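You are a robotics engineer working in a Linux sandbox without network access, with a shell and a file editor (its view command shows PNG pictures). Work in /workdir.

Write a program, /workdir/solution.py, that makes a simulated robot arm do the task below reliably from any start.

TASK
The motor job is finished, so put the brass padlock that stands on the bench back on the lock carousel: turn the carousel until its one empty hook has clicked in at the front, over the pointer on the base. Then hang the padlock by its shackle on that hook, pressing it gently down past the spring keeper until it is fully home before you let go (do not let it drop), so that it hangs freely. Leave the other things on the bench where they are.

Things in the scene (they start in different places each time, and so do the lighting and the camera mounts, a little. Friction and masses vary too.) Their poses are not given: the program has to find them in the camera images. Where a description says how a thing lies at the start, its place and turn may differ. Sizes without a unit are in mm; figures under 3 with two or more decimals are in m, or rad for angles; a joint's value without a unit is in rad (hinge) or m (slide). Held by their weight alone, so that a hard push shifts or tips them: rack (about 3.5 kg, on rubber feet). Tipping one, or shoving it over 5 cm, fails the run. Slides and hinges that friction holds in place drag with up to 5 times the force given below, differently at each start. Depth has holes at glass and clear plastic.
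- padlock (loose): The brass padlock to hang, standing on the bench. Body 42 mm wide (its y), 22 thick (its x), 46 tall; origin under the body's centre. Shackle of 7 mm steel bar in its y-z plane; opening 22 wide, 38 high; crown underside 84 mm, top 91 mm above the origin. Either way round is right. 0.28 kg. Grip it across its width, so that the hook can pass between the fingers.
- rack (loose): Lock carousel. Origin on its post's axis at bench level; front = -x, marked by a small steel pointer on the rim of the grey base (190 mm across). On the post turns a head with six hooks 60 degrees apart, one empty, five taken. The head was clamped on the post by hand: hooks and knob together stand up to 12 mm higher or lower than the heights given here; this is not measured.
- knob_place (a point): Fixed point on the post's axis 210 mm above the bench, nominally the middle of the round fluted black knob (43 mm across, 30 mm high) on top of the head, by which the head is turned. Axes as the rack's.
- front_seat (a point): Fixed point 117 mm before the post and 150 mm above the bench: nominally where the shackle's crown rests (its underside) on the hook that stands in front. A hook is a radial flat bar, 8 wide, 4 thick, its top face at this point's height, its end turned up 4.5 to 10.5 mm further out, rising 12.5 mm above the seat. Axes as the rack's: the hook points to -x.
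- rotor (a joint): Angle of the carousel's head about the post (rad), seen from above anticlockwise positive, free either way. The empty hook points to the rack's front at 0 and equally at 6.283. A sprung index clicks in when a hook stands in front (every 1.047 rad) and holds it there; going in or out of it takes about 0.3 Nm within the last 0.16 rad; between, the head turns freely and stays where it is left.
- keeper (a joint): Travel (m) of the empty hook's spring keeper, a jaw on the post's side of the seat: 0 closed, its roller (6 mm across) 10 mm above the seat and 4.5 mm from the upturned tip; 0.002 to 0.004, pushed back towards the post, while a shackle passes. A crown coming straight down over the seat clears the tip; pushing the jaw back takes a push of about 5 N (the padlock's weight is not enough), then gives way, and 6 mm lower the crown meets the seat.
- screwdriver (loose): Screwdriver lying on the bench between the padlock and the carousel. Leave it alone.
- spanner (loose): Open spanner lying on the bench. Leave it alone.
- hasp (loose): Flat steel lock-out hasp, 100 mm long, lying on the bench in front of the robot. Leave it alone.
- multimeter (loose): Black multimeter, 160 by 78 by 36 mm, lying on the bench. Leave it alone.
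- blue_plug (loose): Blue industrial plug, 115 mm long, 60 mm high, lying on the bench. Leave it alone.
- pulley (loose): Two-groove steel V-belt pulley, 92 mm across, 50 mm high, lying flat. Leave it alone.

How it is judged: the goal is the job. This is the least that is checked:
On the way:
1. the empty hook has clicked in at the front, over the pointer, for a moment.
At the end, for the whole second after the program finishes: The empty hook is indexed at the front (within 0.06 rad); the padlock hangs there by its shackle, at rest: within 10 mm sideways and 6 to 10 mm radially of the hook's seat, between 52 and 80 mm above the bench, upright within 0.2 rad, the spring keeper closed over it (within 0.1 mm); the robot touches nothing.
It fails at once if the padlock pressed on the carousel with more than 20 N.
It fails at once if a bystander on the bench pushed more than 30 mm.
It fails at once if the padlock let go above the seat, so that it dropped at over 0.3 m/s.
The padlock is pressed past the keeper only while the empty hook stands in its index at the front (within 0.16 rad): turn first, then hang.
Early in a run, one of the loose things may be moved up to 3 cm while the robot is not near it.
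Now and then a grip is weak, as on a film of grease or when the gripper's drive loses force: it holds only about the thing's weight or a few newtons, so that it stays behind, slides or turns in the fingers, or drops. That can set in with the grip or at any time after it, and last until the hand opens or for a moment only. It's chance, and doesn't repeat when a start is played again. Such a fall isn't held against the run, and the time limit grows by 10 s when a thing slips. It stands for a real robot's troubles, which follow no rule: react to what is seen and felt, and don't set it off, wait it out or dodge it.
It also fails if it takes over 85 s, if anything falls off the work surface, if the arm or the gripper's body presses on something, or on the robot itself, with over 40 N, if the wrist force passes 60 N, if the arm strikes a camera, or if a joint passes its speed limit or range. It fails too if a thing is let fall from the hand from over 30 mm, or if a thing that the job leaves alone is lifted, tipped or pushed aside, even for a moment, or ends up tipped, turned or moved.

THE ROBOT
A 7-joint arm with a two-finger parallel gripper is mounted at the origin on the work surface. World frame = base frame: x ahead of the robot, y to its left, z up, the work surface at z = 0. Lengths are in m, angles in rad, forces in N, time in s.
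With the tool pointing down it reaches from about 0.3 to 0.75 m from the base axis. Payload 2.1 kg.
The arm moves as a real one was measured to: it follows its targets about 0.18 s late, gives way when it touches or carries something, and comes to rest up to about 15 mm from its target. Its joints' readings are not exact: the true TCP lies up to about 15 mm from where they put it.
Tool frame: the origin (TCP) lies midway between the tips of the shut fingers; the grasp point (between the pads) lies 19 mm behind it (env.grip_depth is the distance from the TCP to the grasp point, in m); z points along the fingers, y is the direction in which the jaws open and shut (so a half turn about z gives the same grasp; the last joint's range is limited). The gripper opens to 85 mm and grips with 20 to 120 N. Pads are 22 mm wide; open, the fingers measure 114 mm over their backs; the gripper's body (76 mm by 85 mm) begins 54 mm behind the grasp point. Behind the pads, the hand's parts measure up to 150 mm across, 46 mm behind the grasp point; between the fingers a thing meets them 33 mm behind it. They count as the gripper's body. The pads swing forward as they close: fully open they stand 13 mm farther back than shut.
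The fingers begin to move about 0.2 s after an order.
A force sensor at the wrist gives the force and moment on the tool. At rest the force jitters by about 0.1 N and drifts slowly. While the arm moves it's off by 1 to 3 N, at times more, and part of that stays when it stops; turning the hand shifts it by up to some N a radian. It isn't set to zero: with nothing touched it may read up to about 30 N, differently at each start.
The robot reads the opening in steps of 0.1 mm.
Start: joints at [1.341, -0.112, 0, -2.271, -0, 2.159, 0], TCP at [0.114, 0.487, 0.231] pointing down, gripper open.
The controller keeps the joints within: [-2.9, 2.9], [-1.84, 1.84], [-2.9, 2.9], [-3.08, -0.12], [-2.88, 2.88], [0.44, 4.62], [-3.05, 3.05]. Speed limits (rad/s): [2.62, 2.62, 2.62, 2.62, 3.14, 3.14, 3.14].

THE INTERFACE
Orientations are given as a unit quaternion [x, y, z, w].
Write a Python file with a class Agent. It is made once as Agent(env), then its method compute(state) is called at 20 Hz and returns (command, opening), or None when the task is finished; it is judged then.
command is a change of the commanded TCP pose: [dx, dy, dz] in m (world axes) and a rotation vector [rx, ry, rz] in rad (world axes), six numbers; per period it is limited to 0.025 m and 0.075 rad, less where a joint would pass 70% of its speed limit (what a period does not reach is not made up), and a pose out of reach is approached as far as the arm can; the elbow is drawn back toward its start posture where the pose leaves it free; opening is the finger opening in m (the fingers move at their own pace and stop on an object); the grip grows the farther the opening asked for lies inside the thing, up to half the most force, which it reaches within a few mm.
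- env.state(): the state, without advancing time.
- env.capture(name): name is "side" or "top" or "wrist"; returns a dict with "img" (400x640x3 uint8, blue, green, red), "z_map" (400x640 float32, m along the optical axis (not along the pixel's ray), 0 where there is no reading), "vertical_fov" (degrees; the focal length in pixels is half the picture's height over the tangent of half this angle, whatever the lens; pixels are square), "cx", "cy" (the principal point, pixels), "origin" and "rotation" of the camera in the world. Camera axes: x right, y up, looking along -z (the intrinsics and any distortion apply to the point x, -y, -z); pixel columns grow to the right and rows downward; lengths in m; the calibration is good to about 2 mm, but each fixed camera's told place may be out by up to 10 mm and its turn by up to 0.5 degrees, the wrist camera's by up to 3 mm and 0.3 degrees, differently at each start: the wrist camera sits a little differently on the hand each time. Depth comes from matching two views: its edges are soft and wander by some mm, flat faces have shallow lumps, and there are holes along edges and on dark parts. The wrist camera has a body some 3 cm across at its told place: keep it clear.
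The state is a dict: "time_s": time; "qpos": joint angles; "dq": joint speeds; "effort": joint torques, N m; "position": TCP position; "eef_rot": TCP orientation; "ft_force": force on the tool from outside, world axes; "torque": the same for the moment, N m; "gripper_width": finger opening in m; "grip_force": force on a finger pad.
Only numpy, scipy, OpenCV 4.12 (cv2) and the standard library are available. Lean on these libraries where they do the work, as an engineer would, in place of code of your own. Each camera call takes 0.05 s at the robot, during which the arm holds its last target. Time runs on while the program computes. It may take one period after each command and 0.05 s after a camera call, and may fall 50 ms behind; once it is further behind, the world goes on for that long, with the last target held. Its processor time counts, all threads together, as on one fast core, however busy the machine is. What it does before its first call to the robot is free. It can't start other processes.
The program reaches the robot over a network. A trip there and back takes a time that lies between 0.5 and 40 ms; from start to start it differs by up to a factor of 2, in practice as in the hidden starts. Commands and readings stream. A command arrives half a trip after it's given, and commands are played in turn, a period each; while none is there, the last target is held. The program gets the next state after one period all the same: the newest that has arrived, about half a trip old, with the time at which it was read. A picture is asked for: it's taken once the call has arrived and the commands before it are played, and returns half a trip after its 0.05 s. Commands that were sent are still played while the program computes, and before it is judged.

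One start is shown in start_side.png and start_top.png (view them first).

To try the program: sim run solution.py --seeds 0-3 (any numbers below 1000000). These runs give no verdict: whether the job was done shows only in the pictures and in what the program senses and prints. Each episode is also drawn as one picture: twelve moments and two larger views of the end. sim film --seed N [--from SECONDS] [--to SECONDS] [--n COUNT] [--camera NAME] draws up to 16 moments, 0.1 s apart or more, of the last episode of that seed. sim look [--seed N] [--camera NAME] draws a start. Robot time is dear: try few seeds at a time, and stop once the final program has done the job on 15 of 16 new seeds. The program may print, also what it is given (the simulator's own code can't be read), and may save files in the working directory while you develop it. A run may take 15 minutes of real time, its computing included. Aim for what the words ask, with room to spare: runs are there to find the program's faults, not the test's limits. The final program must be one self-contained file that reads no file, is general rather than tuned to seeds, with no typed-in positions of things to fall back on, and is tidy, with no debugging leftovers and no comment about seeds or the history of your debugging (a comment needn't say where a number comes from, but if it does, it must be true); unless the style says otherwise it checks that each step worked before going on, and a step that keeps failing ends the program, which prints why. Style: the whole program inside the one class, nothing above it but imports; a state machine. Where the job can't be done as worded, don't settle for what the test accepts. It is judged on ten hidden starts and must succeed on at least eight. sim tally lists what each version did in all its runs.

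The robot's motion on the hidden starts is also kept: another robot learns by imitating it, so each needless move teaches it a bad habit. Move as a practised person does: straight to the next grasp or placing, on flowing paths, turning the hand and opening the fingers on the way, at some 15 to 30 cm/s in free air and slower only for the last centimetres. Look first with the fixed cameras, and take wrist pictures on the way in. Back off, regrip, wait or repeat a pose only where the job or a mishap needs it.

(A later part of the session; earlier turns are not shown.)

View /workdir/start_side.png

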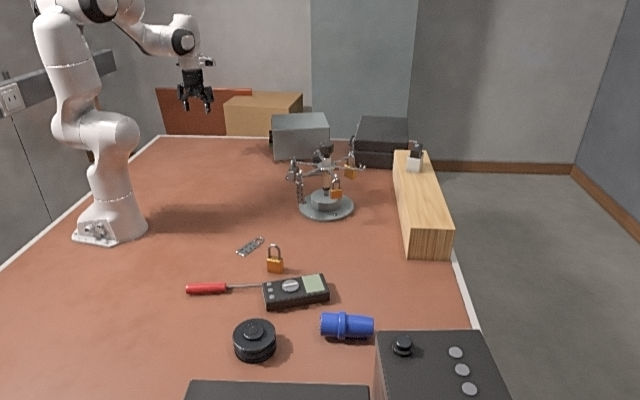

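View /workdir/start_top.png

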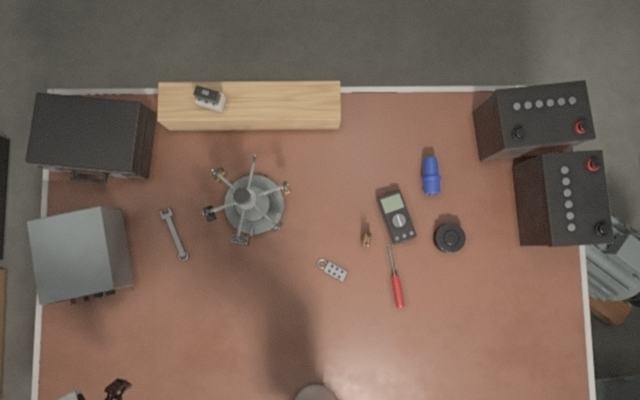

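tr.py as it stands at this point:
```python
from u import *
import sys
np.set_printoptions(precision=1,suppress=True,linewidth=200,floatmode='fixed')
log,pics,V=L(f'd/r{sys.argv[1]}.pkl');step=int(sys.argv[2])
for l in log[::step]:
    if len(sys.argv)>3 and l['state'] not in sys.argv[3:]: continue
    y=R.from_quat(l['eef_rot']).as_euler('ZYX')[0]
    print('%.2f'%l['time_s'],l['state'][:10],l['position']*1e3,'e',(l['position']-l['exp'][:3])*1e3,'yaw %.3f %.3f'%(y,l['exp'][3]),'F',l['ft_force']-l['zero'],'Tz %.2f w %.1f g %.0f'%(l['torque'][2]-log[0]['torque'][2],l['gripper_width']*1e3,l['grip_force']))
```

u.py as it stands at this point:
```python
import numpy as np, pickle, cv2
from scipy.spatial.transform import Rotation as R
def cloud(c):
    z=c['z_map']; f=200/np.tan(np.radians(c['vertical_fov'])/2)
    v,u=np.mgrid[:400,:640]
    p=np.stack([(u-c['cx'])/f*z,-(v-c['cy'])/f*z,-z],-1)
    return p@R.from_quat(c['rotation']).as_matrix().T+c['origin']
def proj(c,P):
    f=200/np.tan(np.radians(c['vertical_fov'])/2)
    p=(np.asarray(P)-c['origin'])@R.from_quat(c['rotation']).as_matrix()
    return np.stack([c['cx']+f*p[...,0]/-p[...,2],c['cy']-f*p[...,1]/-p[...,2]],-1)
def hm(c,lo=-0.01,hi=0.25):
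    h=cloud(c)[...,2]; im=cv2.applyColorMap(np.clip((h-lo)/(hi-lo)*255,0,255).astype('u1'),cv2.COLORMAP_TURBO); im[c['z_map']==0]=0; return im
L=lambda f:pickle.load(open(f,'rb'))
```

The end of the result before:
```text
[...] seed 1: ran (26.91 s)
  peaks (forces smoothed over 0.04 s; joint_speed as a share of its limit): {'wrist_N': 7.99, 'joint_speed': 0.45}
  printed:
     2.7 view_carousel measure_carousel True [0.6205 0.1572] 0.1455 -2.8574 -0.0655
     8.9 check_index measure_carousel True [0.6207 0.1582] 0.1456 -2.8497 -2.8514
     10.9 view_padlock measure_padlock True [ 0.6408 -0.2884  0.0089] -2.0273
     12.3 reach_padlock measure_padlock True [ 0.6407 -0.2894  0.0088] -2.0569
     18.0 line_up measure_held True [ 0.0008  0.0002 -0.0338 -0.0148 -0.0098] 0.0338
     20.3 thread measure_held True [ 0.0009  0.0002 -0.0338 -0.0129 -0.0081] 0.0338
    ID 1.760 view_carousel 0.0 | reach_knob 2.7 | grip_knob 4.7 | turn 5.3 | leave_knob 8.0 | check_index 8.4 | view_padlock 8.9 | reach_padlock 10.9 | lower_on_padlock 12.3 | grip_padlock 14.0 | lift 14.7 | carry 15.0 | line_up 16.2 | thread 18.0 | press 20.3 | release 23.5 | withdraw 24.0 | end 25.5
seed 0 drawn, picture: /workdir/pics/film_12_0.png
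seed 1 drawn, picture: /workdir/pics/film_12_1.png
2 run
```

View /workdir/pics/film_12_0.png

```bash
cd /workdir; python3 tr.py 6.198 3 reach_knob grip_knob turn leave_knob check_index;  python3 tr.py 6.198 2 line_up thread press release; python3 tr.py 1.760 2 line_up thread press release
cat > wp.py <<'E'
from u import *
import sys
rows=[]
for i in sys.argv[1].split(','):
    log,pics,V=L(f'd/r{i}.pkl')
    for c in pics:
        if c['name']=='wrist' and c['state'] in sys.argv[2:]:
            z=cv2.applyColorMap(np.clip((c['z_map']-.11)/.08*255,0,255).astype('u1'),cv2.COLORMAP_TURBO);z[c['z_map']==0]=0
            rows.append(np.vstack([cv2.resize(im[215:385,210:350],None,fx=2.5,fy=2.5,interpolation=cv2.INTER_CUBIC) for im in (c['img'],z)]))
cv2.imwrite('a.png',np.hstack(rows))
E
python3 wp.py 6.198,1.760 line_up thread press
```

View /workdir/a.png

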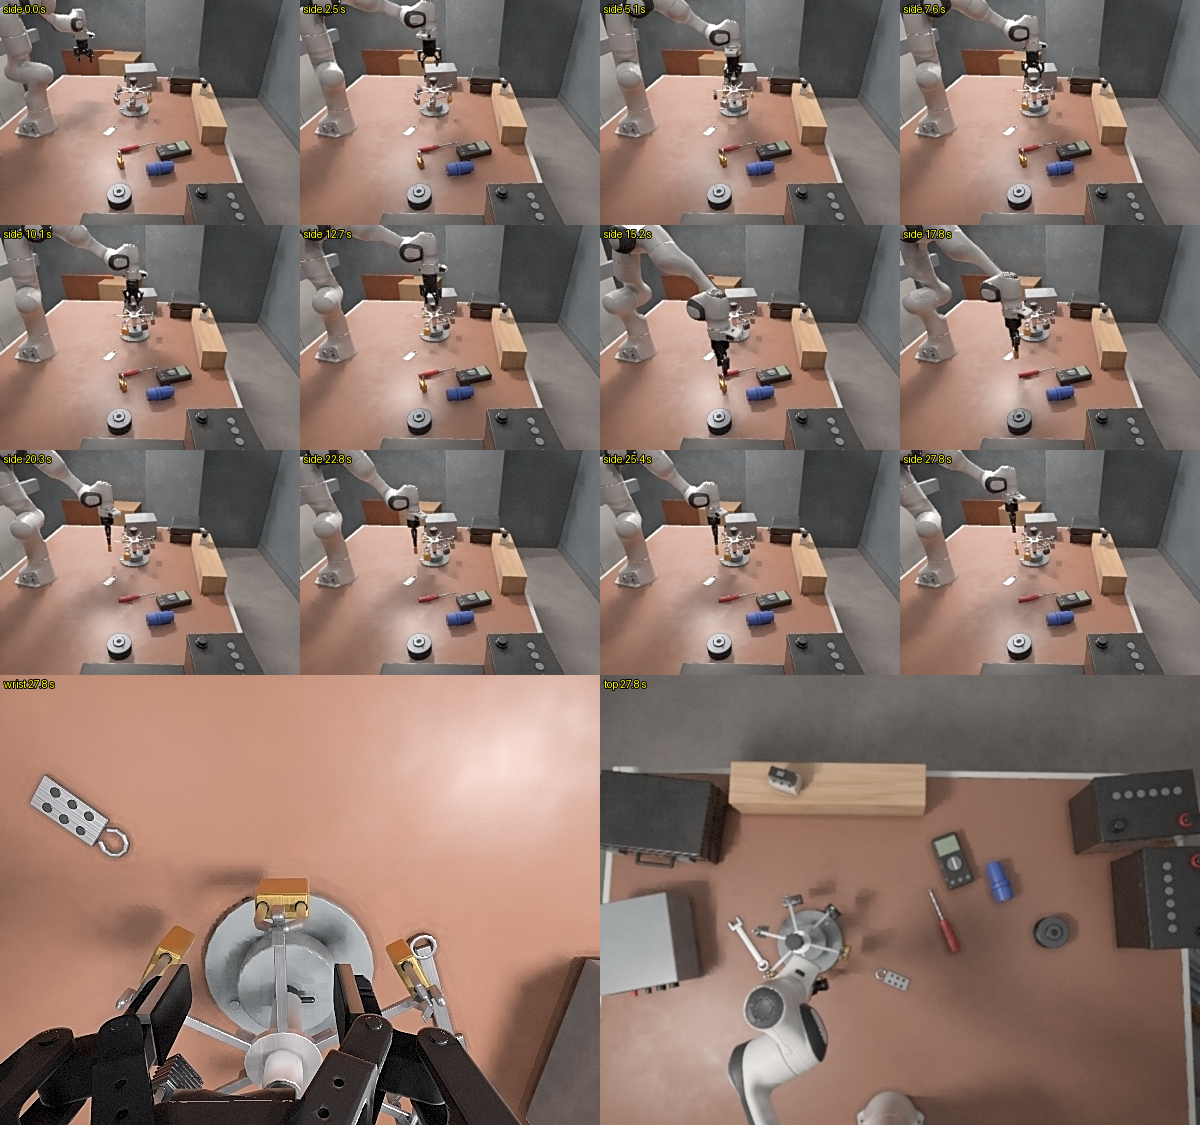

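```text
2.47 reach_knob [476.6 239.0 289.4] e [ -2.3 -11.6   0.1] yaw -1.052 -1.058 F [  8.9   1.0 -19.7] Tz 0.13 w 75.0 g 0
2.70 reach_knob [491.1 232.7 289.9] e [-1.2 -9.3 -1.3] yaw -1.146 -1.149 F [  7.8   1.1 -20.4] Tz 0.14 w 75.0 g 0
2.85 reach_knob [490.5 235.9 288.4] e [-3.2 -5.8 -1.0] yaw -1.190 -1.189 F [  7.4   0.1 -19.4] Tz 0.14 w 75.0 g 0
3.00 reach_knob [490.4 241.8 281.8] e [-3.9 -1.5  3.6] yaw -1.283 -1.286 F [  6.5  -0.3 -18.5] Tz 0.14 w 75.0 g 0
3.15 reach_knob [493.1 246.5 261.5] e [-1.5  1.6  6.0] yaw -1.365 -1.371 F [  6.8   1.1 -19.3] Tz 0.14 w 75.0 g 0
3.30 reach_knob [494.7 247.0 230.7] e [0.1 1.6 1.3] yaw -1.389 -1.399 F [  6.4   0.4 -20.6] Tz 0.16 w 75.0 g 0
3.45 reach_knob [495.2 245.6 205.7] e [ 0.6  0.1 -5.1] yaw -1.392 -1.406 F [  6.0   0.7 -20.1] Tz 0.15 w 75.0 g 0
3.60 grip_knob [495.5 244.9 196.8] e [ 0.8 -0.7 -6.5] yaw -1.394 -1.408 F [-0.2  0.2 -0.6] Tz 0.15 w 75.0 g 0
3.75 grip_knob [496.4 244.9 196.8] e [ 1.7 -0.6 -4.5] yaw -1.396 -1.408 F [0.0 0.2 0.1] Tz 0.15 w 72.5 g 0
3.90 grip_knob [496.6 245.0 196.8] e [ 1.9 -0.5 -4.0] yaw -1.396 -1.408 F [ 0.0 -0.1  0.3] Tz 0.16 w 51.1 g 0
4.05 grip_knob [495.9 245.1 197.3] e [ 1.2 -0.4 -3.4] yaw -1.396 -1.408 F [-0.9 -0.4  0.5] Tz 0.18 w 41.5 g 63
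4.20 turn [495.9 245.1 197.2] e [ 1.2 -0.4 -3.4] yaw -1.396 -1.408 F [-1.1 -0.4  0.8] Tz 0.17 w 41.5 g 63
4.35 turn [495.9 245.1 197.2] e [ 1.2 -0.4 -3.4] yaw -1.396 -1.407 F [-1.1 -0.8  1.3] Tz 0.18 w 41.5 g 63
4.50 turn [495.9 245.3 197.2] e [ 1.2 -0.2 -3.4] yaw -1.390 -1.377 F [-0.5 -2.0  1.3] Tz 0.01 w 41.5 g 63
4.65 turn [496.0 245.4 197.2] e [ 1.3 -0.2 -3.4] yaw -1.305 -1.273 F [-0.1 -2.0  0.9] Tz -0.02 w 41.5 g 64
4.80 turn [496.2 245.4 197.2] e [ 1.5 -0.1 -3.4] yaw -1.146 -1.103 F [-0.0 -1.9  0.4] Tz -0.00 w 41.5 g 64
4.95 turn [496.4 245.5 197.2] e [ 1.7 -0.0 -3.4] yaw -0.956 -0.908 F [ 1.3 -1.3  0.3] Tz -0.02 w 41.5 g 64
5.10 turn [496.6 245.2 197.3] e [ 1.9 -0.4 -3.4] yaw -0.765 -0.708 F [-0.7 -0.5 -0.4] Tz -0.55 w 41.5 g 64
5.25 turn [496.6 245.2 197.3] e [ 1.9 -0.3 -3.4] yaw -0.569 -0.506 F [ 0.7 -0.6  0.7] Tz -0.24 w 41.5 g 64
5.40 turn [496.5 245.7 197.2] e [ 1.8  0.2 -3.4] yaw -0.360 -0.304 F [ 2.8  1.8 -1.0] Tz -0.06 w 41.5 g 63
5.55 turn [496.5 245.8 197.2] e [ 1.8  0.2 -3.4] yaw -0.155 -0.101 F [3.7 2.7 1.7] Tz -0.06 w 41.5 g 63
5.70 turn [496.6 245.7 197.2] e [ 1.9  0.2 -3.4] yaw 0.048 0.101 F [4.0 3.3 1.0] Tz -0.08 w 41.5 g 63
5.85 turn [496.7 245.6 197.2] e [ 2.0  0.0 -3.4] yaw 0.249 0.304 F [1.8 2.6 1.1] Tz -0.79 w 41.5 g 63
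6.00 turn [496.9 245.5 197.2] e [ 2.2 -0.0 -3.4] yaw 0.444 0.506 F [2.2 5.7 1.0] Tz -0.85 w 41.5 g 63
6.15 turn [497.0 246.0 197.3] e [ 2.3  0.4 -3.3] yaw 0.651 0.709 F [ 1.9  6.8 -0.5] Tz -0.12 w 41.5 g 63
6.30 turn [497.3 246.1 197.3] e [ 2.6  0.6 -3.3] yaw 0.857 0.911 F [-0.2  6.6 -1.0] Tz -0.13 w 41.5 g 63
6.45 turn [497.6 246.4 197.3] e [ 2.8  0.9 -3.3] yaw 1.059 1.112 F [-1.0  8.0 -1.0] Tz -0.11 w 41.5 g 63
6.60 turn [497.7 246.7 197.4] e [ 3.0  1.1 -3.2] yaw 1.233 1.284 F [-2.4  7.6 -0.8] Tz -0.05 w 41.5 g 63
6.75 turn [498.5 245.7 197.4] e [ 3.8  0.1 -3.3] yaw 1.321 1.381 F [-2.7  8.1 -0.2] Tz -0.65 w 41.5 g 63
6.90 leave_knob [499.1 245.2 197.4] e [ 4.4 -0.3 -3.3] yaw 1.351 1.412 F [-2.3  8.2 -0.9] Tz -0.70 w 41.5 g 63
7.05 leave_knob [499.3 245.1 197.4] e [ 4.6 -0.4 -3.3] yaw 1.358 1.420 F [-2.1  7.9 -1.4] Tz -0.72 w 41.5 g 63
7.20 check_inde [497.8 246.9 196.9] e [ 3.1  1.4 -3.7] yaw 1.379 1.423 F [-0.4 12.0  0.2] Tz 0.00 w 58.4 g 0
7.35 check_inde [496.6 249.5 197.0] e [ 1.9  3.9 -3.7] yaw 1.391 1.423 F [-0.2 11.7  0.3] Tz 0.01 w 74.9 g 0
7.50 check_inde [497.0 250.0 203.0] e [ 2.3  4.4 -6.2] yaw 1.403 1.423 F [-0.6 12.0 -1.1] Tz 0.00 w 75.0 g 0
7.65 check_inde [497.0 249.7 230.1] e [ 2.3  4.1 -7.7] yaw 1.410 1.423 F [-1.1 11.2 -0.5] Tz 0.01 w 75.0 g 0
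7.88 reach_knob [495.7 248.6 274.4] e [0.9 3.0 9.8] yaw 1.414 1.422 F [-0.8 11.8  2.6] Tz 0.01 w 75.0 g 0
8.03 reach_knob [494.9 247.8 276.1] e [0.1 2.4 9.6] yaw 1.411 1.412 F [-0.6 11.7  1.2] Tz 0.01 w 75.0 g 0
8.18 reach_knob [494.0 244.9 265.5] e [-1.8  0.2  6.6] yaw 1.367 1.357 F [-0.5 12.0  1.4] Tz 0.01 w 75.0 g 0
8.33 reach_knob [495.5 243.2 245.0] e [-1.4 -0.5  3.4] yaw 1.302 1.286 F [ 0.4 10.2  1.4] Tz 0.00 w 75.0 g 0
8.48 reach_knob [496.4 243.1 220.5] e [-1.0 -0.2 -1.0] yaw 1.271 1.256 F [ 0.1 11.2  0.7] Tz -0.00 w 75.0 g 0
8.63 reach_knob [496.3 243.2 202.0] e [-1.2  0.0 -5.5] yaw 1.260 1.248 F [ 0.4 10.8 -1.1] Tz 0.01 w 75.0 g 0
8.78 reach_knob [496.5 243.4 196.7] e [-1.0  0.3 -6.0] yaw 1.256 1.246 F [ 0.4 11.4  0.1] Tz 0.00 w 75.0 g 0
8.93 reach_knob [497.7 244.0 197.1] e [ 0.1  0.9 -4.3] yaw 1.252 1.246 F [-0.1 11.5  0.4] Tz 0.00 w 75.0 g 0
9.08 reach_knob [498.5 244.4 197.6] e [ 0.9  1.3 -3.5] yaw 1.250 1.246 F [-0.2 11.1  0.5] Tz 0.01 w 75.0 g 0
9.23 reach_knob [498.9 244.6 198.7] e [ 1.3  1.4 -2.3] yaw 1.248 1.246 F [ 0.1 11.4  0.4] Tz 0.01 w 75.0 g 0
9.38 reach_knob [499.3 244.5 200.2] e [ 1.7  1.4 -0.8] yaw 1.246 1.246 F [ 0.6 11.6  0.3] Tz 0.01 w 75.0 g 0
9.53 reach_knob [499.7 244.5 201.4] e [2.1 1.3 0.4] yaw 1.246 1.246 F [ 0.7 11.3  0.1] Tz 0.01 w 75.0 g 0
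9.68 grip_knob [499.8 244.4 201.9] e [2.3 1.2 0.9] yaw 1.245 1.246 F [-0.1 -0.3  0.1] Tz 0.01 w 75.0 g 0
9.83 grip_knob [499.8 244.3 202.0] e [2.2 1.1 0.9] yaw 1.245 1.246 F [-0.2 -0.4  0.0] Tz 0.01 w 72.5 g 0
9.98 grip_knob [499.7 244.3 201.9] e [2.2 1.1 0.9] yaw 1.245 1.246 F [-0.2 -0.3  0.1] Tz 0.01 w 51.1 g 0
10.13 grip_knob [498.4 244.5 202.4] e [0.8 1.3 1.4] yaw 1.245 1.246 F [-0.0  1.4  0.3] Tz 0.01 w 41.3 g 63
10.28 turn [498.5 244.5 202.4] e [0.9 1.4 1.4] yaw 1.245 1.246 F [-0.4  1.6  0.2] Tz 0.01 w 41.3 g 63
10.43 turn [498.5 244.5 202.4] e [0.9 1.4 1.4] yaw 1.245 1.249 F [-0.5  1.5  0.1] Tz -0.01 w 41.3 g 63
10.58 turn [498.5 244.5 202.4] e [0.9 1.4 1.4] yaw 1.268 1.307 F [-1.2 -0.1  0.9] Tz -0.54 w 41.3 g 63
10.73 turn [498.3 244.5 202.4] e [0.7 1.3 1.4] yaw 1.319 1.382 F [-1.6  0.4  0.7] Tz -0.38 w 41.3 g 63
10.88 leave_knob [498.3 244.5 202.4] e [0.7 1.3 1.4] yaw 1.348 1.406 F [-2.1  1.2  1.2] Tz -0.22 w 41.3 g 63
11.03 leave_knob [498.3 244.5 202.4] e [0.7 1.3 1.4] yaw 1.359 1.413 F [-2.2  1.3  0.5] Tz -0.16 w 41.3 g 63
11.18 check_inde [497.5 244.1 201.4] e [-0.1  0.9  0.4] yaw 1.367 1.414 F [-0.8  0.3 -0.0] Tz 0.01 w 58.1 g 0
11.33 check_inde [497.5 244.1 201.5] e [-0.1  0.9  0.4] yaw 1.372 1.415 F [-1.2  0.2 -0.5] Tz 0.01 w 74.9 g 0
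11.48 check_inde [498.5 244.6 207.7] e [ 1.0  1.4 -1.8] yaw 1.383 1.415 F [-1.0  0.3 -2.2] Tz 0.01 w 75.0 g 0
11.63 check_inde [498.6 244.4 233.7] e [ 1.0  1.2 -4.5] yaw 1.397 1.415 F [-1.0 -0.4  0.6] Tz 0.02 w 75.0 g 0
18.23 line_up [400.6 -30.2 139.9] e [ 7.4  0.6 -3.2] yaw 0.409 0.381 F [ 2.7 -4.4 -3.2] Tz 0.03 w 33.9 g 60
18.33 line_up [387.8  -4.6 139.9] e [ 7.0  1.2 -3.2] yaw 0.387 0.359 F [ 4.0 -3.2 -1.6] Tz 0.03 w 33.9 g 60
18.43 line_up [375.2  20.2 139.6] e [ 6.3  2.0 -3.4] yaw 0.365 0.338 F [ 2.8 -2.8 -2.0] Tz 0.03 w 33.9 g 60
18.53 line_up [363.6  42.4 139.3] e [ 4.2  2.1 -3.8] yaw 0.348 0.321 F [ 2.6 -3.0 -1.9] Tz 0.03 w 33.9 g 60
18.63 line_up [355.5  62.3 139.7] e [ 2.1  0.6 -3.4] yaw 0.335 0.310 F [ 2.5 -3.0 -3.2] Tz 0.03 w 33.9 g 60
18.73 line_up [351.6  82.1 140.7] e [ 1.0 -2.2 -2.4] yaw 0.327 0.304 F [ 3.9 -3.7 -1.8] Tz 0.05 w 33.9 g 60
18.83 line_up [347.6 103.0 141.0] e [-2.4 -6.6 -2.1] yaw 0.322 0.302 F [ 3.4 -2.8 -2.8] Tz 0.04 w 33.9 g 60
18.93 line_up [345.4 126.2 143.0] e [-4.7 -9.9 -0.0] yaw 0.320 0.301 F [ 3.7 -3.1 -3.4] Tz 0.05 w 33.9 g 60
19.03 line_up [344.6 150.3 145.4] e [ -5.9 -10.2   2.3] yaw 0.320 0.301 F [ 3.1 -2.7 -2.1] Tz 0.05 w 33.9 g 60
19.13 line_up [344.1 171.2 146.6] e [-6.8 -7.7  3.5] yaw 0.319 0.300 F [ 3.0 -2.9 -2.3] Tz 0.06 w 33.9 g 60
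19.23 line_up [343.8 184.6 146.2] e [-7.3 -5.2  3.1] yaw 0.316 0.300 F [ 2.7 -2.0 -1.9] Tz 0.05 w 33.9 g 60
19.33 line_up [344.1 190.5 144.8] e [-7.2 -4.1  1.8] yaw 0.311 0.300 F [ 3.1 -3.3 -3.0] Tz 0.05 w 33.9 g 60
19.43 line_up [344.8 192.6 143.4] e [-6.6 -3.9  0.3] yaw 0.305 0.300 F [ 3.7 -3.1 -2.5] Tz 0.05 w 33.9 g 60
19.53 line_up [345.9 193.3 142.5] e [-5.5 -4.0 -0.6] yaw 0.299 0.300 F [ 3.9 -3.6 -2.5] Tz 0.03 w 33.9 g 60
19.63 line_up [347.2 194.1 142.2] e [-4.2 -3.6 -0.9] yaw 0.295 0.300 F [ 3.8 -3.2 -2.4] Tz 0.04 w 33.9 g 60
19.73 line_up [348.5 194.9 142.2] e [-2.9 -2.9 -0.9] yaw 0.294 0.300 F [ 3.7 -3.6 -2.2] Tz 0.04 w 33.9 g 60
19.83 line_up [349.5 195.8 142.3] e [-1.8 -2.0 -0.8] yaw 0.294 0.300 F [ 3.7 -3.8 -2.7] Tz 0.04 w 33.9 g 60
19.93 thread [350.2 196.7 142.5] e [-1.1 -1.1 -0.6] yaw 0.295 0.300 F [ 0.0  0.1 -0.1] Tz 0.04 w 33.9 g 60
20.11 thread [350.8 197.9 142.7] e [-0.6  0.0 -0.3] yaw 0.297 0.300 F [0.3 0.1 0.0] Tz 0.04 w 33.9 g 60
20.21 thread [350.7 198.3 142.8] e [-0.7  0.4 -0.2] yaw 0.297 0.300 F [-0.0  0.4 -0.0] Tz 0.04 w 33.9 g 60
20.31 thread [351.3 198.2 143.3] e [-0.5  0.2  0.3] yaw 0.298 0.300 F [-0.2  0.3 -0.2] Tz 0.04 w 33.9 g 60
20.41 thread [353.7 197.6 143.9] e [ 0.4 -0.9  1.1] yaw 0.301 0.300 F [-0.2  0.3  0.0] Tz 0.05 w 33.9 g 60
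20.51 thread [357.2 197.1 144.3] e [ 1.1 -2.3  1.7] yaw 0.302 0.300 F [-0.3 -0.2 -0.1] Tz 0.05 w 33.9 g 60
20.61 thread [361.3 197.6 144.3] e [ 1.3 -3.0  2.2] yaw 0.303 0.300 F [ 0.3  0.0 -0.0] Tz 0.04 w 33.9 g 60
20.71 thread [365.4 198.9 143.9] e [ 1.1 -3.1  2.3] yaw 0.304 0.300 F [ 0.1  0.1 -0.4] Tz 0.03 w 33.9 g 60
20.81 thread [369.7 200.6 143.3] e [ 0.8 -2.8  2.2] yaw 0.305 0.300 F [-0.7 -0.3  0.3] Tz 0.04 w 33.9 g 60
20.91 thread [374.1 202.5 142.4] e [ 0.5 -2.3  1.9] yaw 0.305 0.300 F [-0.1 -0.1 -0.6] Tz 0.04 w 33.9 g 60
21.01 thread [378.3 204.5 141.4] e [ 0.4 -1.7  1.4] yaw 0.305 0.300 F [-0.2  0.4  0.1] Tz 0.04 w 33.9 g 60
21.11 thread [382.0 206.3 140.4] e [ 0.7 -1.0  0.7] yaw 0.304 0.300 F [0.6 0.2 0.4] Tz 0.04 w 33.9 g 60
21.21 press [384.5 207.7 139.3] e [ 1.2 -0.2 -0.1] yaw 0.304 0.300 F [ 0.1 -0.0  0.3] Tz 0.03 w 33.9 g 60
21.38 press [386.3 209.2 137.9] e [ 1.6  0.8 -1.4] yaw 0.302 0.300 F [-0.2  0.2 -0.1] Tz 0.04 w 33.9 g 60
21.48 press [386.4 209.6 137.7] e [ 1.5  1.1 -1.5] yaw 0.302 0.300 F [-0.2  0.3 -0.3] Tz 0.04 w 33.9 g 60
21.58 press [386.3 209.8 137.7] e [ 1.3  1.3 -1.3] yaw 0.302 0.300 F [-0.2  0.3 -0.5] Tz 0.03 w 33.9 g 60
21.68 press [386.3 209.8 137.7] e [ 1.3  1.4 -0.9] yaw 0.301 0.300 F [-0.1  0.3 -0.5] Tz 0.03 w 33.9 g 60
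21.78 press [386.1 209.7 137.4] e [ 1.1  1.3 -0.4] yaw 0.301 0.300 F [ 0.2  0.5 -0.1] Tz 0.04 w 33.9 g 60
21.88 press [385.8 209.4 136.3] e [ 0.7  1.0 -0.2] yaw 0.301 0.300 F [-0.1 -0.0  0.4] Tz 0.04 w 33.9 g 60
21.98 press [385.1 209.0 134.6] e [ 0.1  0.5 -0.5] yaw 0.300 0.300 F [-0.5  0.1 -0.1] Tz 0.04 w 33.9 g 60
22.08 press [384.6 208.6 132.8] e [-0.4  0.1 -0.9] yaw 0.300 0.300 F [-0.1 -0.1  0.0] Tz 0.04 w 33.9 g 60
22.18 press [384.7 208.5 131.3] e [-0.3  0.0 -0.9] yaw 0.300 0.300 F [-0.1 -0.0 -0.6] Tz 0.04 w 33.9 g 60
22.28 press [385.2 208.7 130.1] e [ 0.1  0.2 -0.6] yaw 0.300 0.300 F [-0.3  0.2 -0.3] Tz 0.03 w 33.9 g 60
22.38 press [385.7 209.1 129.0] e [ 0.7  0.6 -0.2] yaw 0.300 0.300 F [-0.7  0.5  0.3] Tz 0.04 w 33.9 g 60
22.48 press [385.7 209.7 128.1] e [0.7 1.2 0.4] yaw 0.300 0.300 F [-1.5  0.2  0.8] Tz 0.04 w 33.9 g 60
22.58 press [385.4 210.4 127.1] e [0.4 1.9 0.9] yaw 0.301 0.300 F [-1.6  0.3  0.8] Tz 0.04 w 33.9 g 60
22.68 press [385.1 210.7 126.0] e [0.1 2.2 1.3] yaw 0.301 0.300 F [-1.8  0.1  0.8] Tz 0.04 w 33.9 g 60
22.78 press [384.5 210.5 124.5] e [-0.5  2.1  1.3] yaw 0.301 0.300 F [-1.7  0.1  0.9] Tz 0.03 w 33.9 g 60
22.88 press [384.9 210.6 123.5] e [-0.1  2.1  1.8] yaw 0.301 0.300 F [-1.9  0.5  2.1] Tz 0.03 w 33.9 g 60
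22.98 press [385.1 210.5 122.8] e [0.1 2.0 2.6] yaw 0.301 0.300 F [-2.0 -0.1  2.1] Tz 0.03 w 33.9 g 60
23.08 press [385.4 210.4 121.7] e [0.4 1.9 3.0] yaw 0.301 0.300 F [-1.6 -0.3  1.7] Tz 0.03 w 33.9 g 60
23.18 press [385.6 210.1 119.9] e [0.6 1.7 2.7] yaw 0.300 0.300 F [-1.4  0.3 -0.5] Tz 0.03 w 33.9 g 60
23.28 press [385.7 209.8 117.2] e [0.7 1.4 1.5] yaw 0.300 0.300 F [-1.7  0.5  1.0] Tz 0.04 w 33.9 g 60
23.38 press [386.2 211.0 115.6] e [1.2 2.5 1.4] yaw 0.301 0.300 F [-0.7  0.9  1.3] Tz 0.04 w 33.9 g 60
23.48 press [386.6 211.9 114.9] e [1.6 3.5 2.2] yaw 0.301 0.300 F [-1.1  0.9  3.3] Tz 0.03 w 33.9 g 60
23.58 press [387.1 212.1 115.0] e [2.1 3.7 3.8] yaw 0.301 0.300 F [-0.7  0.6  2.6] Tz 0.02 w 33.9 g 60
23.68 press [387.5 212.3 114.8] e [2.5 3.8 5.1] yaw 0.301 0.300 F [-1.9  0.5  4.5] Tz 0.04 w 33.9 g 60
23.78 press [387.9 212.4 114.8] e [2.9 4.0 6.6] yaw 0.301 0.300 F [-1.3  0.5  5.2] Tz 0.04 w 33.9 g 60
23.88 press [388.4 212.6 114.7] e [3.4 4.2 8.0] yaw 0.301 0.300 F [-1.7  0.4  5.8] Tz 0.04 w 33.9 g 60
23.98 press [388.9 212.8 114.7] e [3.9 4.4 9.5] yaw 0.301 0.300 F [-1.9  0.3  6.8] Tz 0.04 w 33.9 g 60
24.08 press [389.4 213.0 114.6] e [ 4.4  4.6 10.9] yaw 0.301 0.300 F [-1.9  0.1  7.4] Tz 0.03 w 33.9 g 60
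24.18 press [389.9 213.2 114.5] e [ 4.9  4.8 12.3] yaw 0.301 0.300 F [-2.1  0.0  8.8] Tz 0.04 w 33.9 g 61
24.28 press [390.3 213.4 114.5] e [ 5.3  5.0 13.8] yaw 0.301 0.300 F [-2.3 -0.0 10.1] Tz 0.03 w 33.9 g 61
24.46 release [390.4 213.5 114.4] e [ 5.5  5.1 16.1] yaw 0.301 0.300 F [-3.4 -0.8 12.0] Tz 0.03 w 33.9 g 61
24.56 release [390.5 213.5 114.4] e [ 5.5  5.1 15.1] yaw 0.301 0.300 F [-3.4 -0.6 11.9] Tz 0.04 w 33.9 g 61
24.66 release [390.5 213.5 114.3] e [ 5.5  5.1 14.6] yaw 0.300 0.300 F [-0.1  0.6  3.8] Tz 0.04 w 36.4 g 0
24.76 release [389.7 212.3 111.1] e [ 4.7  3.9 11.3] yaw 0.299 0.300 F [-0.8  0.1  2.2] Tz 0.04 w 51.0 g 0
16.29 line_up [534.6 -97.3 142.0] e [17.8 -0.6 -1.0] yaw 0.524 0.511 F [-3.0 -0.6 -2.3] Tz -0.08 w 33.8 g 60
16.39 line_up [518.0 -72.8 142.0] e [16.1  0.8 -1.0] yaw 0.457 0.442 F [-3.0  0.0 -2.7] Tz -0.07 w 33.8 g 60
16.49 line_up [502.4 -49.4 142.0] e [13.7  2.5 -1.1] yaw 0.397 0.380 F [-4.6 -0.3 -2.9] Tz -0.08 w 33.8 g 60
16.59 line_up [489.3 -28.5 142.2] e [10.2  3.0 -0.9] yaw 0.351 0.335 F [-5.1  0.0 -2.9] Tz -0.08 w 33.8 g 60
16.69 line_up [480.6  -8.6 142.7] e [ 6.7  1.7 -0.3] yaw 0.321 0.309 F [-4.0 -1.2 -2.6] Tz -0.08 w 33.8 g 60
16.79 line_up [476.4  12.9 143.3] e [ 4.2 -0.5  0.3] yaw 0.306 0.298 F [-4.9 -1.1 -2.8] Tz -0.08 w 33.8 g 60
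16.89 line_up [475.0  37.8 143.6] e [ 2.9 -1.6  0.6] yaw 0.299 0.293 F [-3.1 -1.0 -3.0] Tz -0.07 w 33.8 g 60
16.99 line_up [472.4  64.4 143.6] e [-0.2 -1.0  0.6] yaw 0.295 0.291 F [-4.4 -0.0 -1.8] Tz -0.08 w 33.8 g 60
17.09 line_up [468.9  88.5 143.9] e [-4.3  1.3  0.9] yaw 0.294 0.291 F [-4.5  0.9 -3.1] Tz -0.08 w 33.8 g 60
17.19 line_up [466.5 105.5 144.8] e [-7.2  3.7  1.8] yaw 0.293 0.290 F [-4.4  2.0 -3.8] Tz -0.07 w 33.8 g 60
17.29 line_up [465.8 113.3 145.6] e [-8.1  4.1  2.6] yaw 0.291 0.290 F [-4.3  0.3 -2.7] Tz -0.08 w 33.8 g 60
17.39 line_up [466.3 114.3 146.0] e [-7.8  2.0  3.0] yaw 0.287 0.290 F [-4.1 -0.4 -3.1] Tz -0.08 w 33.8 g 60
17.49 line_up [467.4 112.8 145.8] e [-6.7 -0.8  2.8] yaw 0.283 0.290 F [-4.0 -0.5 -2.7] Tz -0.07 w 33.8 g 60
17.59 line_up [468.8 111.0 145.3] e [-5.3 -3.1  2.3] yaw 0.279 0.290 F [-4.1 -0.3 -2.7] Tz -0.07 w 33.8 g 60
17.69 line_up [470.2 110.3 144.7] e [-3.9 -4.0  1.7] yaw 0.276 0.290 F [-4.1 -0.2 -3.0] Tz -0.08 w 33.8 g 60
17.79 line_up [471.4 110.6 144.0] e [-2.7 -3.8  1.0] yaw 0.276 0.290 F [-4.0 -0.2 -2.6] Tz -0.07 w 33.8 g 60
17.89 line_up [472.4 111.5 143.4] e [-1.7 -2.9  0.4] yaw 0.279 0.290 F [-3.9 -0.1 -2.4] Tz -0.07 w 33.8 g 60
17.99 line_up [473.1 112.6 142.9] e [-1.0 -1.8 -0.1] yaw 0.283 0.290 F [-4.4 -0.4 -2.8] Tz -0.08 w 33.8 g 60
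18.18 thread [474.1 114.1 142.6] e [-0.1 -0.3 -0.4] yaw 0.289 0.290 F [ 0.1 -0.4  0.3] Tz -0.08 w 33.8 g 60
18.28 thread [474.3 114.5 142.6] e [ 0.1  0.1 -0.5] yaw 0.290 0.290 F [ 0.1 -0.4  0.3] Tz -0.08 w 33.8 g 60
18.38 thread [474.9 114.5 142.7] e [ 0.6  0.1 -0.3] yaw 0.290 0.290 F [-0.2 -0.2  0.3] Tz -0.07 w 33.8 g 60
18.48 thread [476.0 114.4 143.0] e [ 0.8 -0.3  0.0] yaw 0.289 0.290 F [-0.4 -0.3  0.1] Tz -0.07 w 33.8 g 60
18.58 thread [477.4 114.4 143.2] e [ 0.1 -1.0  0.2] yaw 0.288 0.290 F [-0.3 -0.3 -0.3] Tz -0.07 w 33.8 g 60
18.68 thread [479.9 114.9 143.6] e [-0.9 -1.5  0.5] yaw 0.287 0.290 F [-0.2 -0.6  0.0] Tz -0.08 w 33.8 g 60
18.78 thread [483.5 116.0 143.9] e [-1.5 -1.7  0.9] yaw 0.288 0.290 F [-1.0  0.1  0.1] Tz -0.08 w 33.8 g 60
18.88 thread [488.1 117.7 144.2] e [-1.4 -1.4  1.1] yaw 0.288 0.290 F [-0.3 -0.6  0.4] Tz -0.08 w 33.8 g 60
18.98 thread [493.3 119.6 144.1] e [-0.9 -1.0  0.9] yaw 0.288 0.290 F [-0.4 -0.0  0.0] Tz -0.08 w 33.8 g 60
19.08 thread [498.6 121.5 143.7] e [-0.1 -0.4  0.5] yaw 0.289 0.290 F [ 0.1 -0.6 -0.1] Tz -0.08 w 33.8 g 60
19.18 thread [503.4 123.2 143.1] e [ 1.1  0.2 -0.1] yaw 0.289 0.290 F [-0.5 -0.4 -0.1] Tz -0.07 w 33.8 g 60
19.28 thread [507.1 124.4 142.3] e [ 2.4  0.7 -0.9] yaw 0.289 0.290 F [ 0.7 -0.2 -0.6] Tz -0.07 w 33.8 g 60
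19.38 thread [509.3 125.2 141.5] e [ 3.5  1.1 -1.8] yaw 0.289 0.290 F [ 0.5 -0.3 -0.3] Tz -0.07 w 33.8 g 60
19.48 thread [510.1 125.5 140.9] e [ 3.8  1.3 -2.3] yaw 0.290 0.290 F [ 0.0 -0.8 -0.4] Tz -0.08 w 33.8 g 60
19.58 thread [509.9 125.4 140.9] e [ 3.4  1.2 -2.3] yaw 0.290 0.290 F [-0.1 -0.6 -0.2] Tz -0.08 w 33.8 g 60
19.68 thread [509.5 125.3 141.1] e [ 2.9  1.0 -2.2] yaw 0.290 0.290 F [-0.6 -0.5 -0.1] Tz -0.08 w 33.8 g 60
19.78 thread [509.1 125.3 141.2] e [ 2.5  1.0 -2.0] yaw 0.290 0.290 F [-0.2 -0.8 -0.1] Tz -0.08 w 33.8 g 60
19.88 thread [508.8 125.2 141.3] e [ 2.2  0.8 -1.9] yaw 0.290 0.290 F [-0.1 -0.6 -0.3] Tz -0.08 w 33.8 g 60
19.98 thread [508.5 125.0 141.3] e [ 1.9  0.7 -1.9] yaw 0.290 0.290 F [-0.3 -0.4 -0.1] Tz -0.08 w 33.8 g 60
20.08 thread [508.3 124.9 141.3] e [ 1.7  0.6 -1.9] yaw 0.290 0.290 F [-0.3 -0.5 -0.2] Tz -0.08 w 33.8 g 60
20.18 thread [508.2 124.8 141.3] e [ 1.5  0.5 -1.9] yaw 0.290 0.290 F [-0.2 -0.5 -0.3] Tz -0.08 w 33.8 g 60
20.28 press [508.1 124.8 141.2] e [ 1.4  0.5 -2.0] yaw 0.290 0.290 F [-0.1  0.0 -0.1] Tz -0.08 w 33.8 g 60
20.47 press [508.0 124.7 141.2] e [ 1.4  0.4 -2.0] yaw 0.290 0.290 F [ 0.1 -0.0 -0.2] Tz -0.08 w 33.8 g 60
20.57 press [508.0 124.7 141.2] e [ 1.4  0.4 -2.0] yaw 0.290 0.290 F [ 0.1 -0.1 -0.2] Tz -0.08 w 33.8 g 60
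20.67 press [508.0 124.6 141.2] e [ 1.4  0.3 -1.9] yaw 0.290 0.290 F [ 0.2 -0.0 -0.2] Tz -0.07 w 33.8 g 60
20.77 press [508.0 124.6 141.2] e [ 1.4  0.3 -1.4] yaw 0.290 0.290 F [ 0.2 -0.2  0.1] Tz -0.08 w 33.8 g 60
20.87 press [508.0 124.5 141.2] e [ 1.4  0.2 -0.5] yaw 0.290 0.290 F [ 0.2 -0.3 -0.0] Tz -0.08 w 33.8 g 60
20.97 press [508.1 124.5 141.2] e [1.4 0.2 0.7] yaw 0.290 0.290 F [ 0.2 -0.1  0.0] Tz -0.08 w 33.8 g 60
21.07 press [508.1 124.4 141.2] e [1.4 0.1 2.1] yaw 0.290 0.290 F [ 0.1 -0.0  0.1] Tz -0.08 w 33.8 g 60
21.17 press [508.0 124.3 141.0] e [1.4 0.0 3.4] yaw 0.290 0.290 F [ 0.3 -0.1  0.1] Tz -0.08 w 33.8 g 60
21.27 press [507.8 124.3 140.3] e [ 1.2 -0.1  4.2] yaw 0.290 0.290 F [ 0.4  0.3 -0.0] Tz -0.07 w 33.8 g 60
21.37 press [507.3 124.1 138.9] e [ 0.6 -0.2  4.2] yaw 0.290 0.290 F [0.3 0.0 0.4] Tz -0.08 w 33.8 g 60
21.47 press [506.5 123.9 137.0] e [-0.1 -0.4  3.8] yaw 0.289 0.290 F [0.1 0.1 0.4] Tz -0.07 w 33.8 g 60
21.57 press [506.1 123.8 134.7] e [-0.5 -0.5  3.0] yaw 0.289 0.290 F [ 0.3 -0.1  0.3] Tz -0.07 w 33.8 g 60
21.67 press [505.9 123.8 132.6] e [-0.7 -0.5  2.4] yaw 0.290 0.290 F [0.0 0.1 0.4] Tz -0.07 w 33.8 g 60
21.77 press [505.8 123.8 130.7] e [-0.8 -0.5  2.0] yaw 0.290 0.290 F [0.5 0.3 0.4] Tz -0.07 w 33.8 g 60
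21.87 press [506.3 124.1 129.6] e [-0.4 -0.2  2.4] yaw 0.290 0.290 F [0.0 0.4 1.3] Tz -0.07 w 33.8 g 60
21.97 press [506.3 124.6 128.8] e [-0.3  0.3  3.1] yaw 0.291 0.290 F [-0.3  0.6  1.1] Tz -0.07 w 33.8 g 60
22.07 press [506.5 124.9 128.3] e [-0.1  0.6  4.1] yaw 0.291 0.290 F [0.2 0.5 2.0] Tz -0.07 w 33.8 g 60
22.17 press [506.6 125.0 127.9] e [-0.0  0.7  5.2] yaw 0.292 0.290 F [-0.1  0.6  2.7] Tz -0.08 w 33.8 g 60
22.27 press [506.7 125.0 127.5] e [0.1 0.8 6.3] yaw 0.292 0.290 F [0.0 0.4 3.0] Tz -0.08 w 33.8 g 60
22.37 press [506.9 125.1 126.9] e [0.3 0.8 7.3] yaw 0.292 0.290 F [-0.4  0.6  3.5] Tz -0.07 w 33.8 g 60
22.47 press [507.2 125.1 126.1] e [0.6 0.8 7.9] yaw 0.292 0.290 F [-0.0  0.4  3.4] Tz -0.07 w 33.8 g 60
22.57 press [507.5 125.0 124.6] e [0.9 0.7 7.9] yaw 0.291 0.290 F [0.8 0.8 1.9] Tz -0.06 w 33.8 g 60
22.67 press [507.6 124.8 121.7] e [1.0 0.5 6.5] yaw 0.291 0.290 F [1.5 0.2 0.1] Tz -0.08 w 33.8 g 60
22.77 press [507.7 125.4 118.9] e [1.1 1.1 5.2] yaw 0.292 0.290 F [0.3 1.3 2.7] Tz -0.08 w 33.8 g 60
22.87 press [507.8 125.9 118.5] e [1.2 1.6 6.3] yaw 0.293 0.290 F [-0.6  0.4  6.0] Tz -0.07 w 33.8 g 60
22.97 press [507.9 125.9 118.5] e [1.3 1.6 7.8] yaw 0.293 0.290 F [-1.0  0.9  5.6] Tz -0.07 w 33.8 g 60
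23.07 press [507.9 125.9 118.4] e [1.3 1.6 9.2] yaw 0.293 0.290 F [-1.2  1.1  6.3] Tz -0.07 w 33.8 g 60
23.17 press [507.9 125.9 118.4] e [ 1.3  1.6 10.7] yaw 0.293 0.290 F [-1.5  0.6  7.5] Tz -0.07 w 33.8 g 61
23.27 press [508.0 125.9 118.3] e [ 1.5  1.7 12.1] yaw 0.293 0.290 F [-1.7  0.7  8.3] Tz -0.08 w 33.8 g 61
23.37 press [508.2 126.0 118.2] e [ 1.7  1.7 13.5] yaw 0.293 0.290 F [-2.0  0.3  9.2] Tz -0.07 w 33.8 g 61
23.47 press [508.4 126.0 118.2] e [ 1.9  1.8 14.9] yaw 0.293 0.290 F [-2.1  0.5 10.0] Tz -0.07 w 33.8 g 61
23.66 release [508.8 126.2 118.1] e [ 2.2  1.9 16.4] yaw 0.293 0.290 F [-2.4  0.3 10.6] Tz -0.07 w 33.8 g 61
23.76 release [508.9 126.2 118.1] e [ 2.3  1.9 15.9] yaw 0.293 0.290 F [-2.2  0.6 10.5] Tz -0.07 w 33.8 g 61
23.86 release [508.9 126.2 118.1] e [ 2.3  1.9 15.7] yaw 0.293 0.290 F [-0.1  1.2  6.2] Tz -0.07 w 35.2 g 15
23.96 release [508.4 125.5 115.6] e [ 1.8  1.3 13.1] yaw 0.292 0.290 F [0.4 0.5 3.0] Tz -0.07 w 49.4 g 0
```

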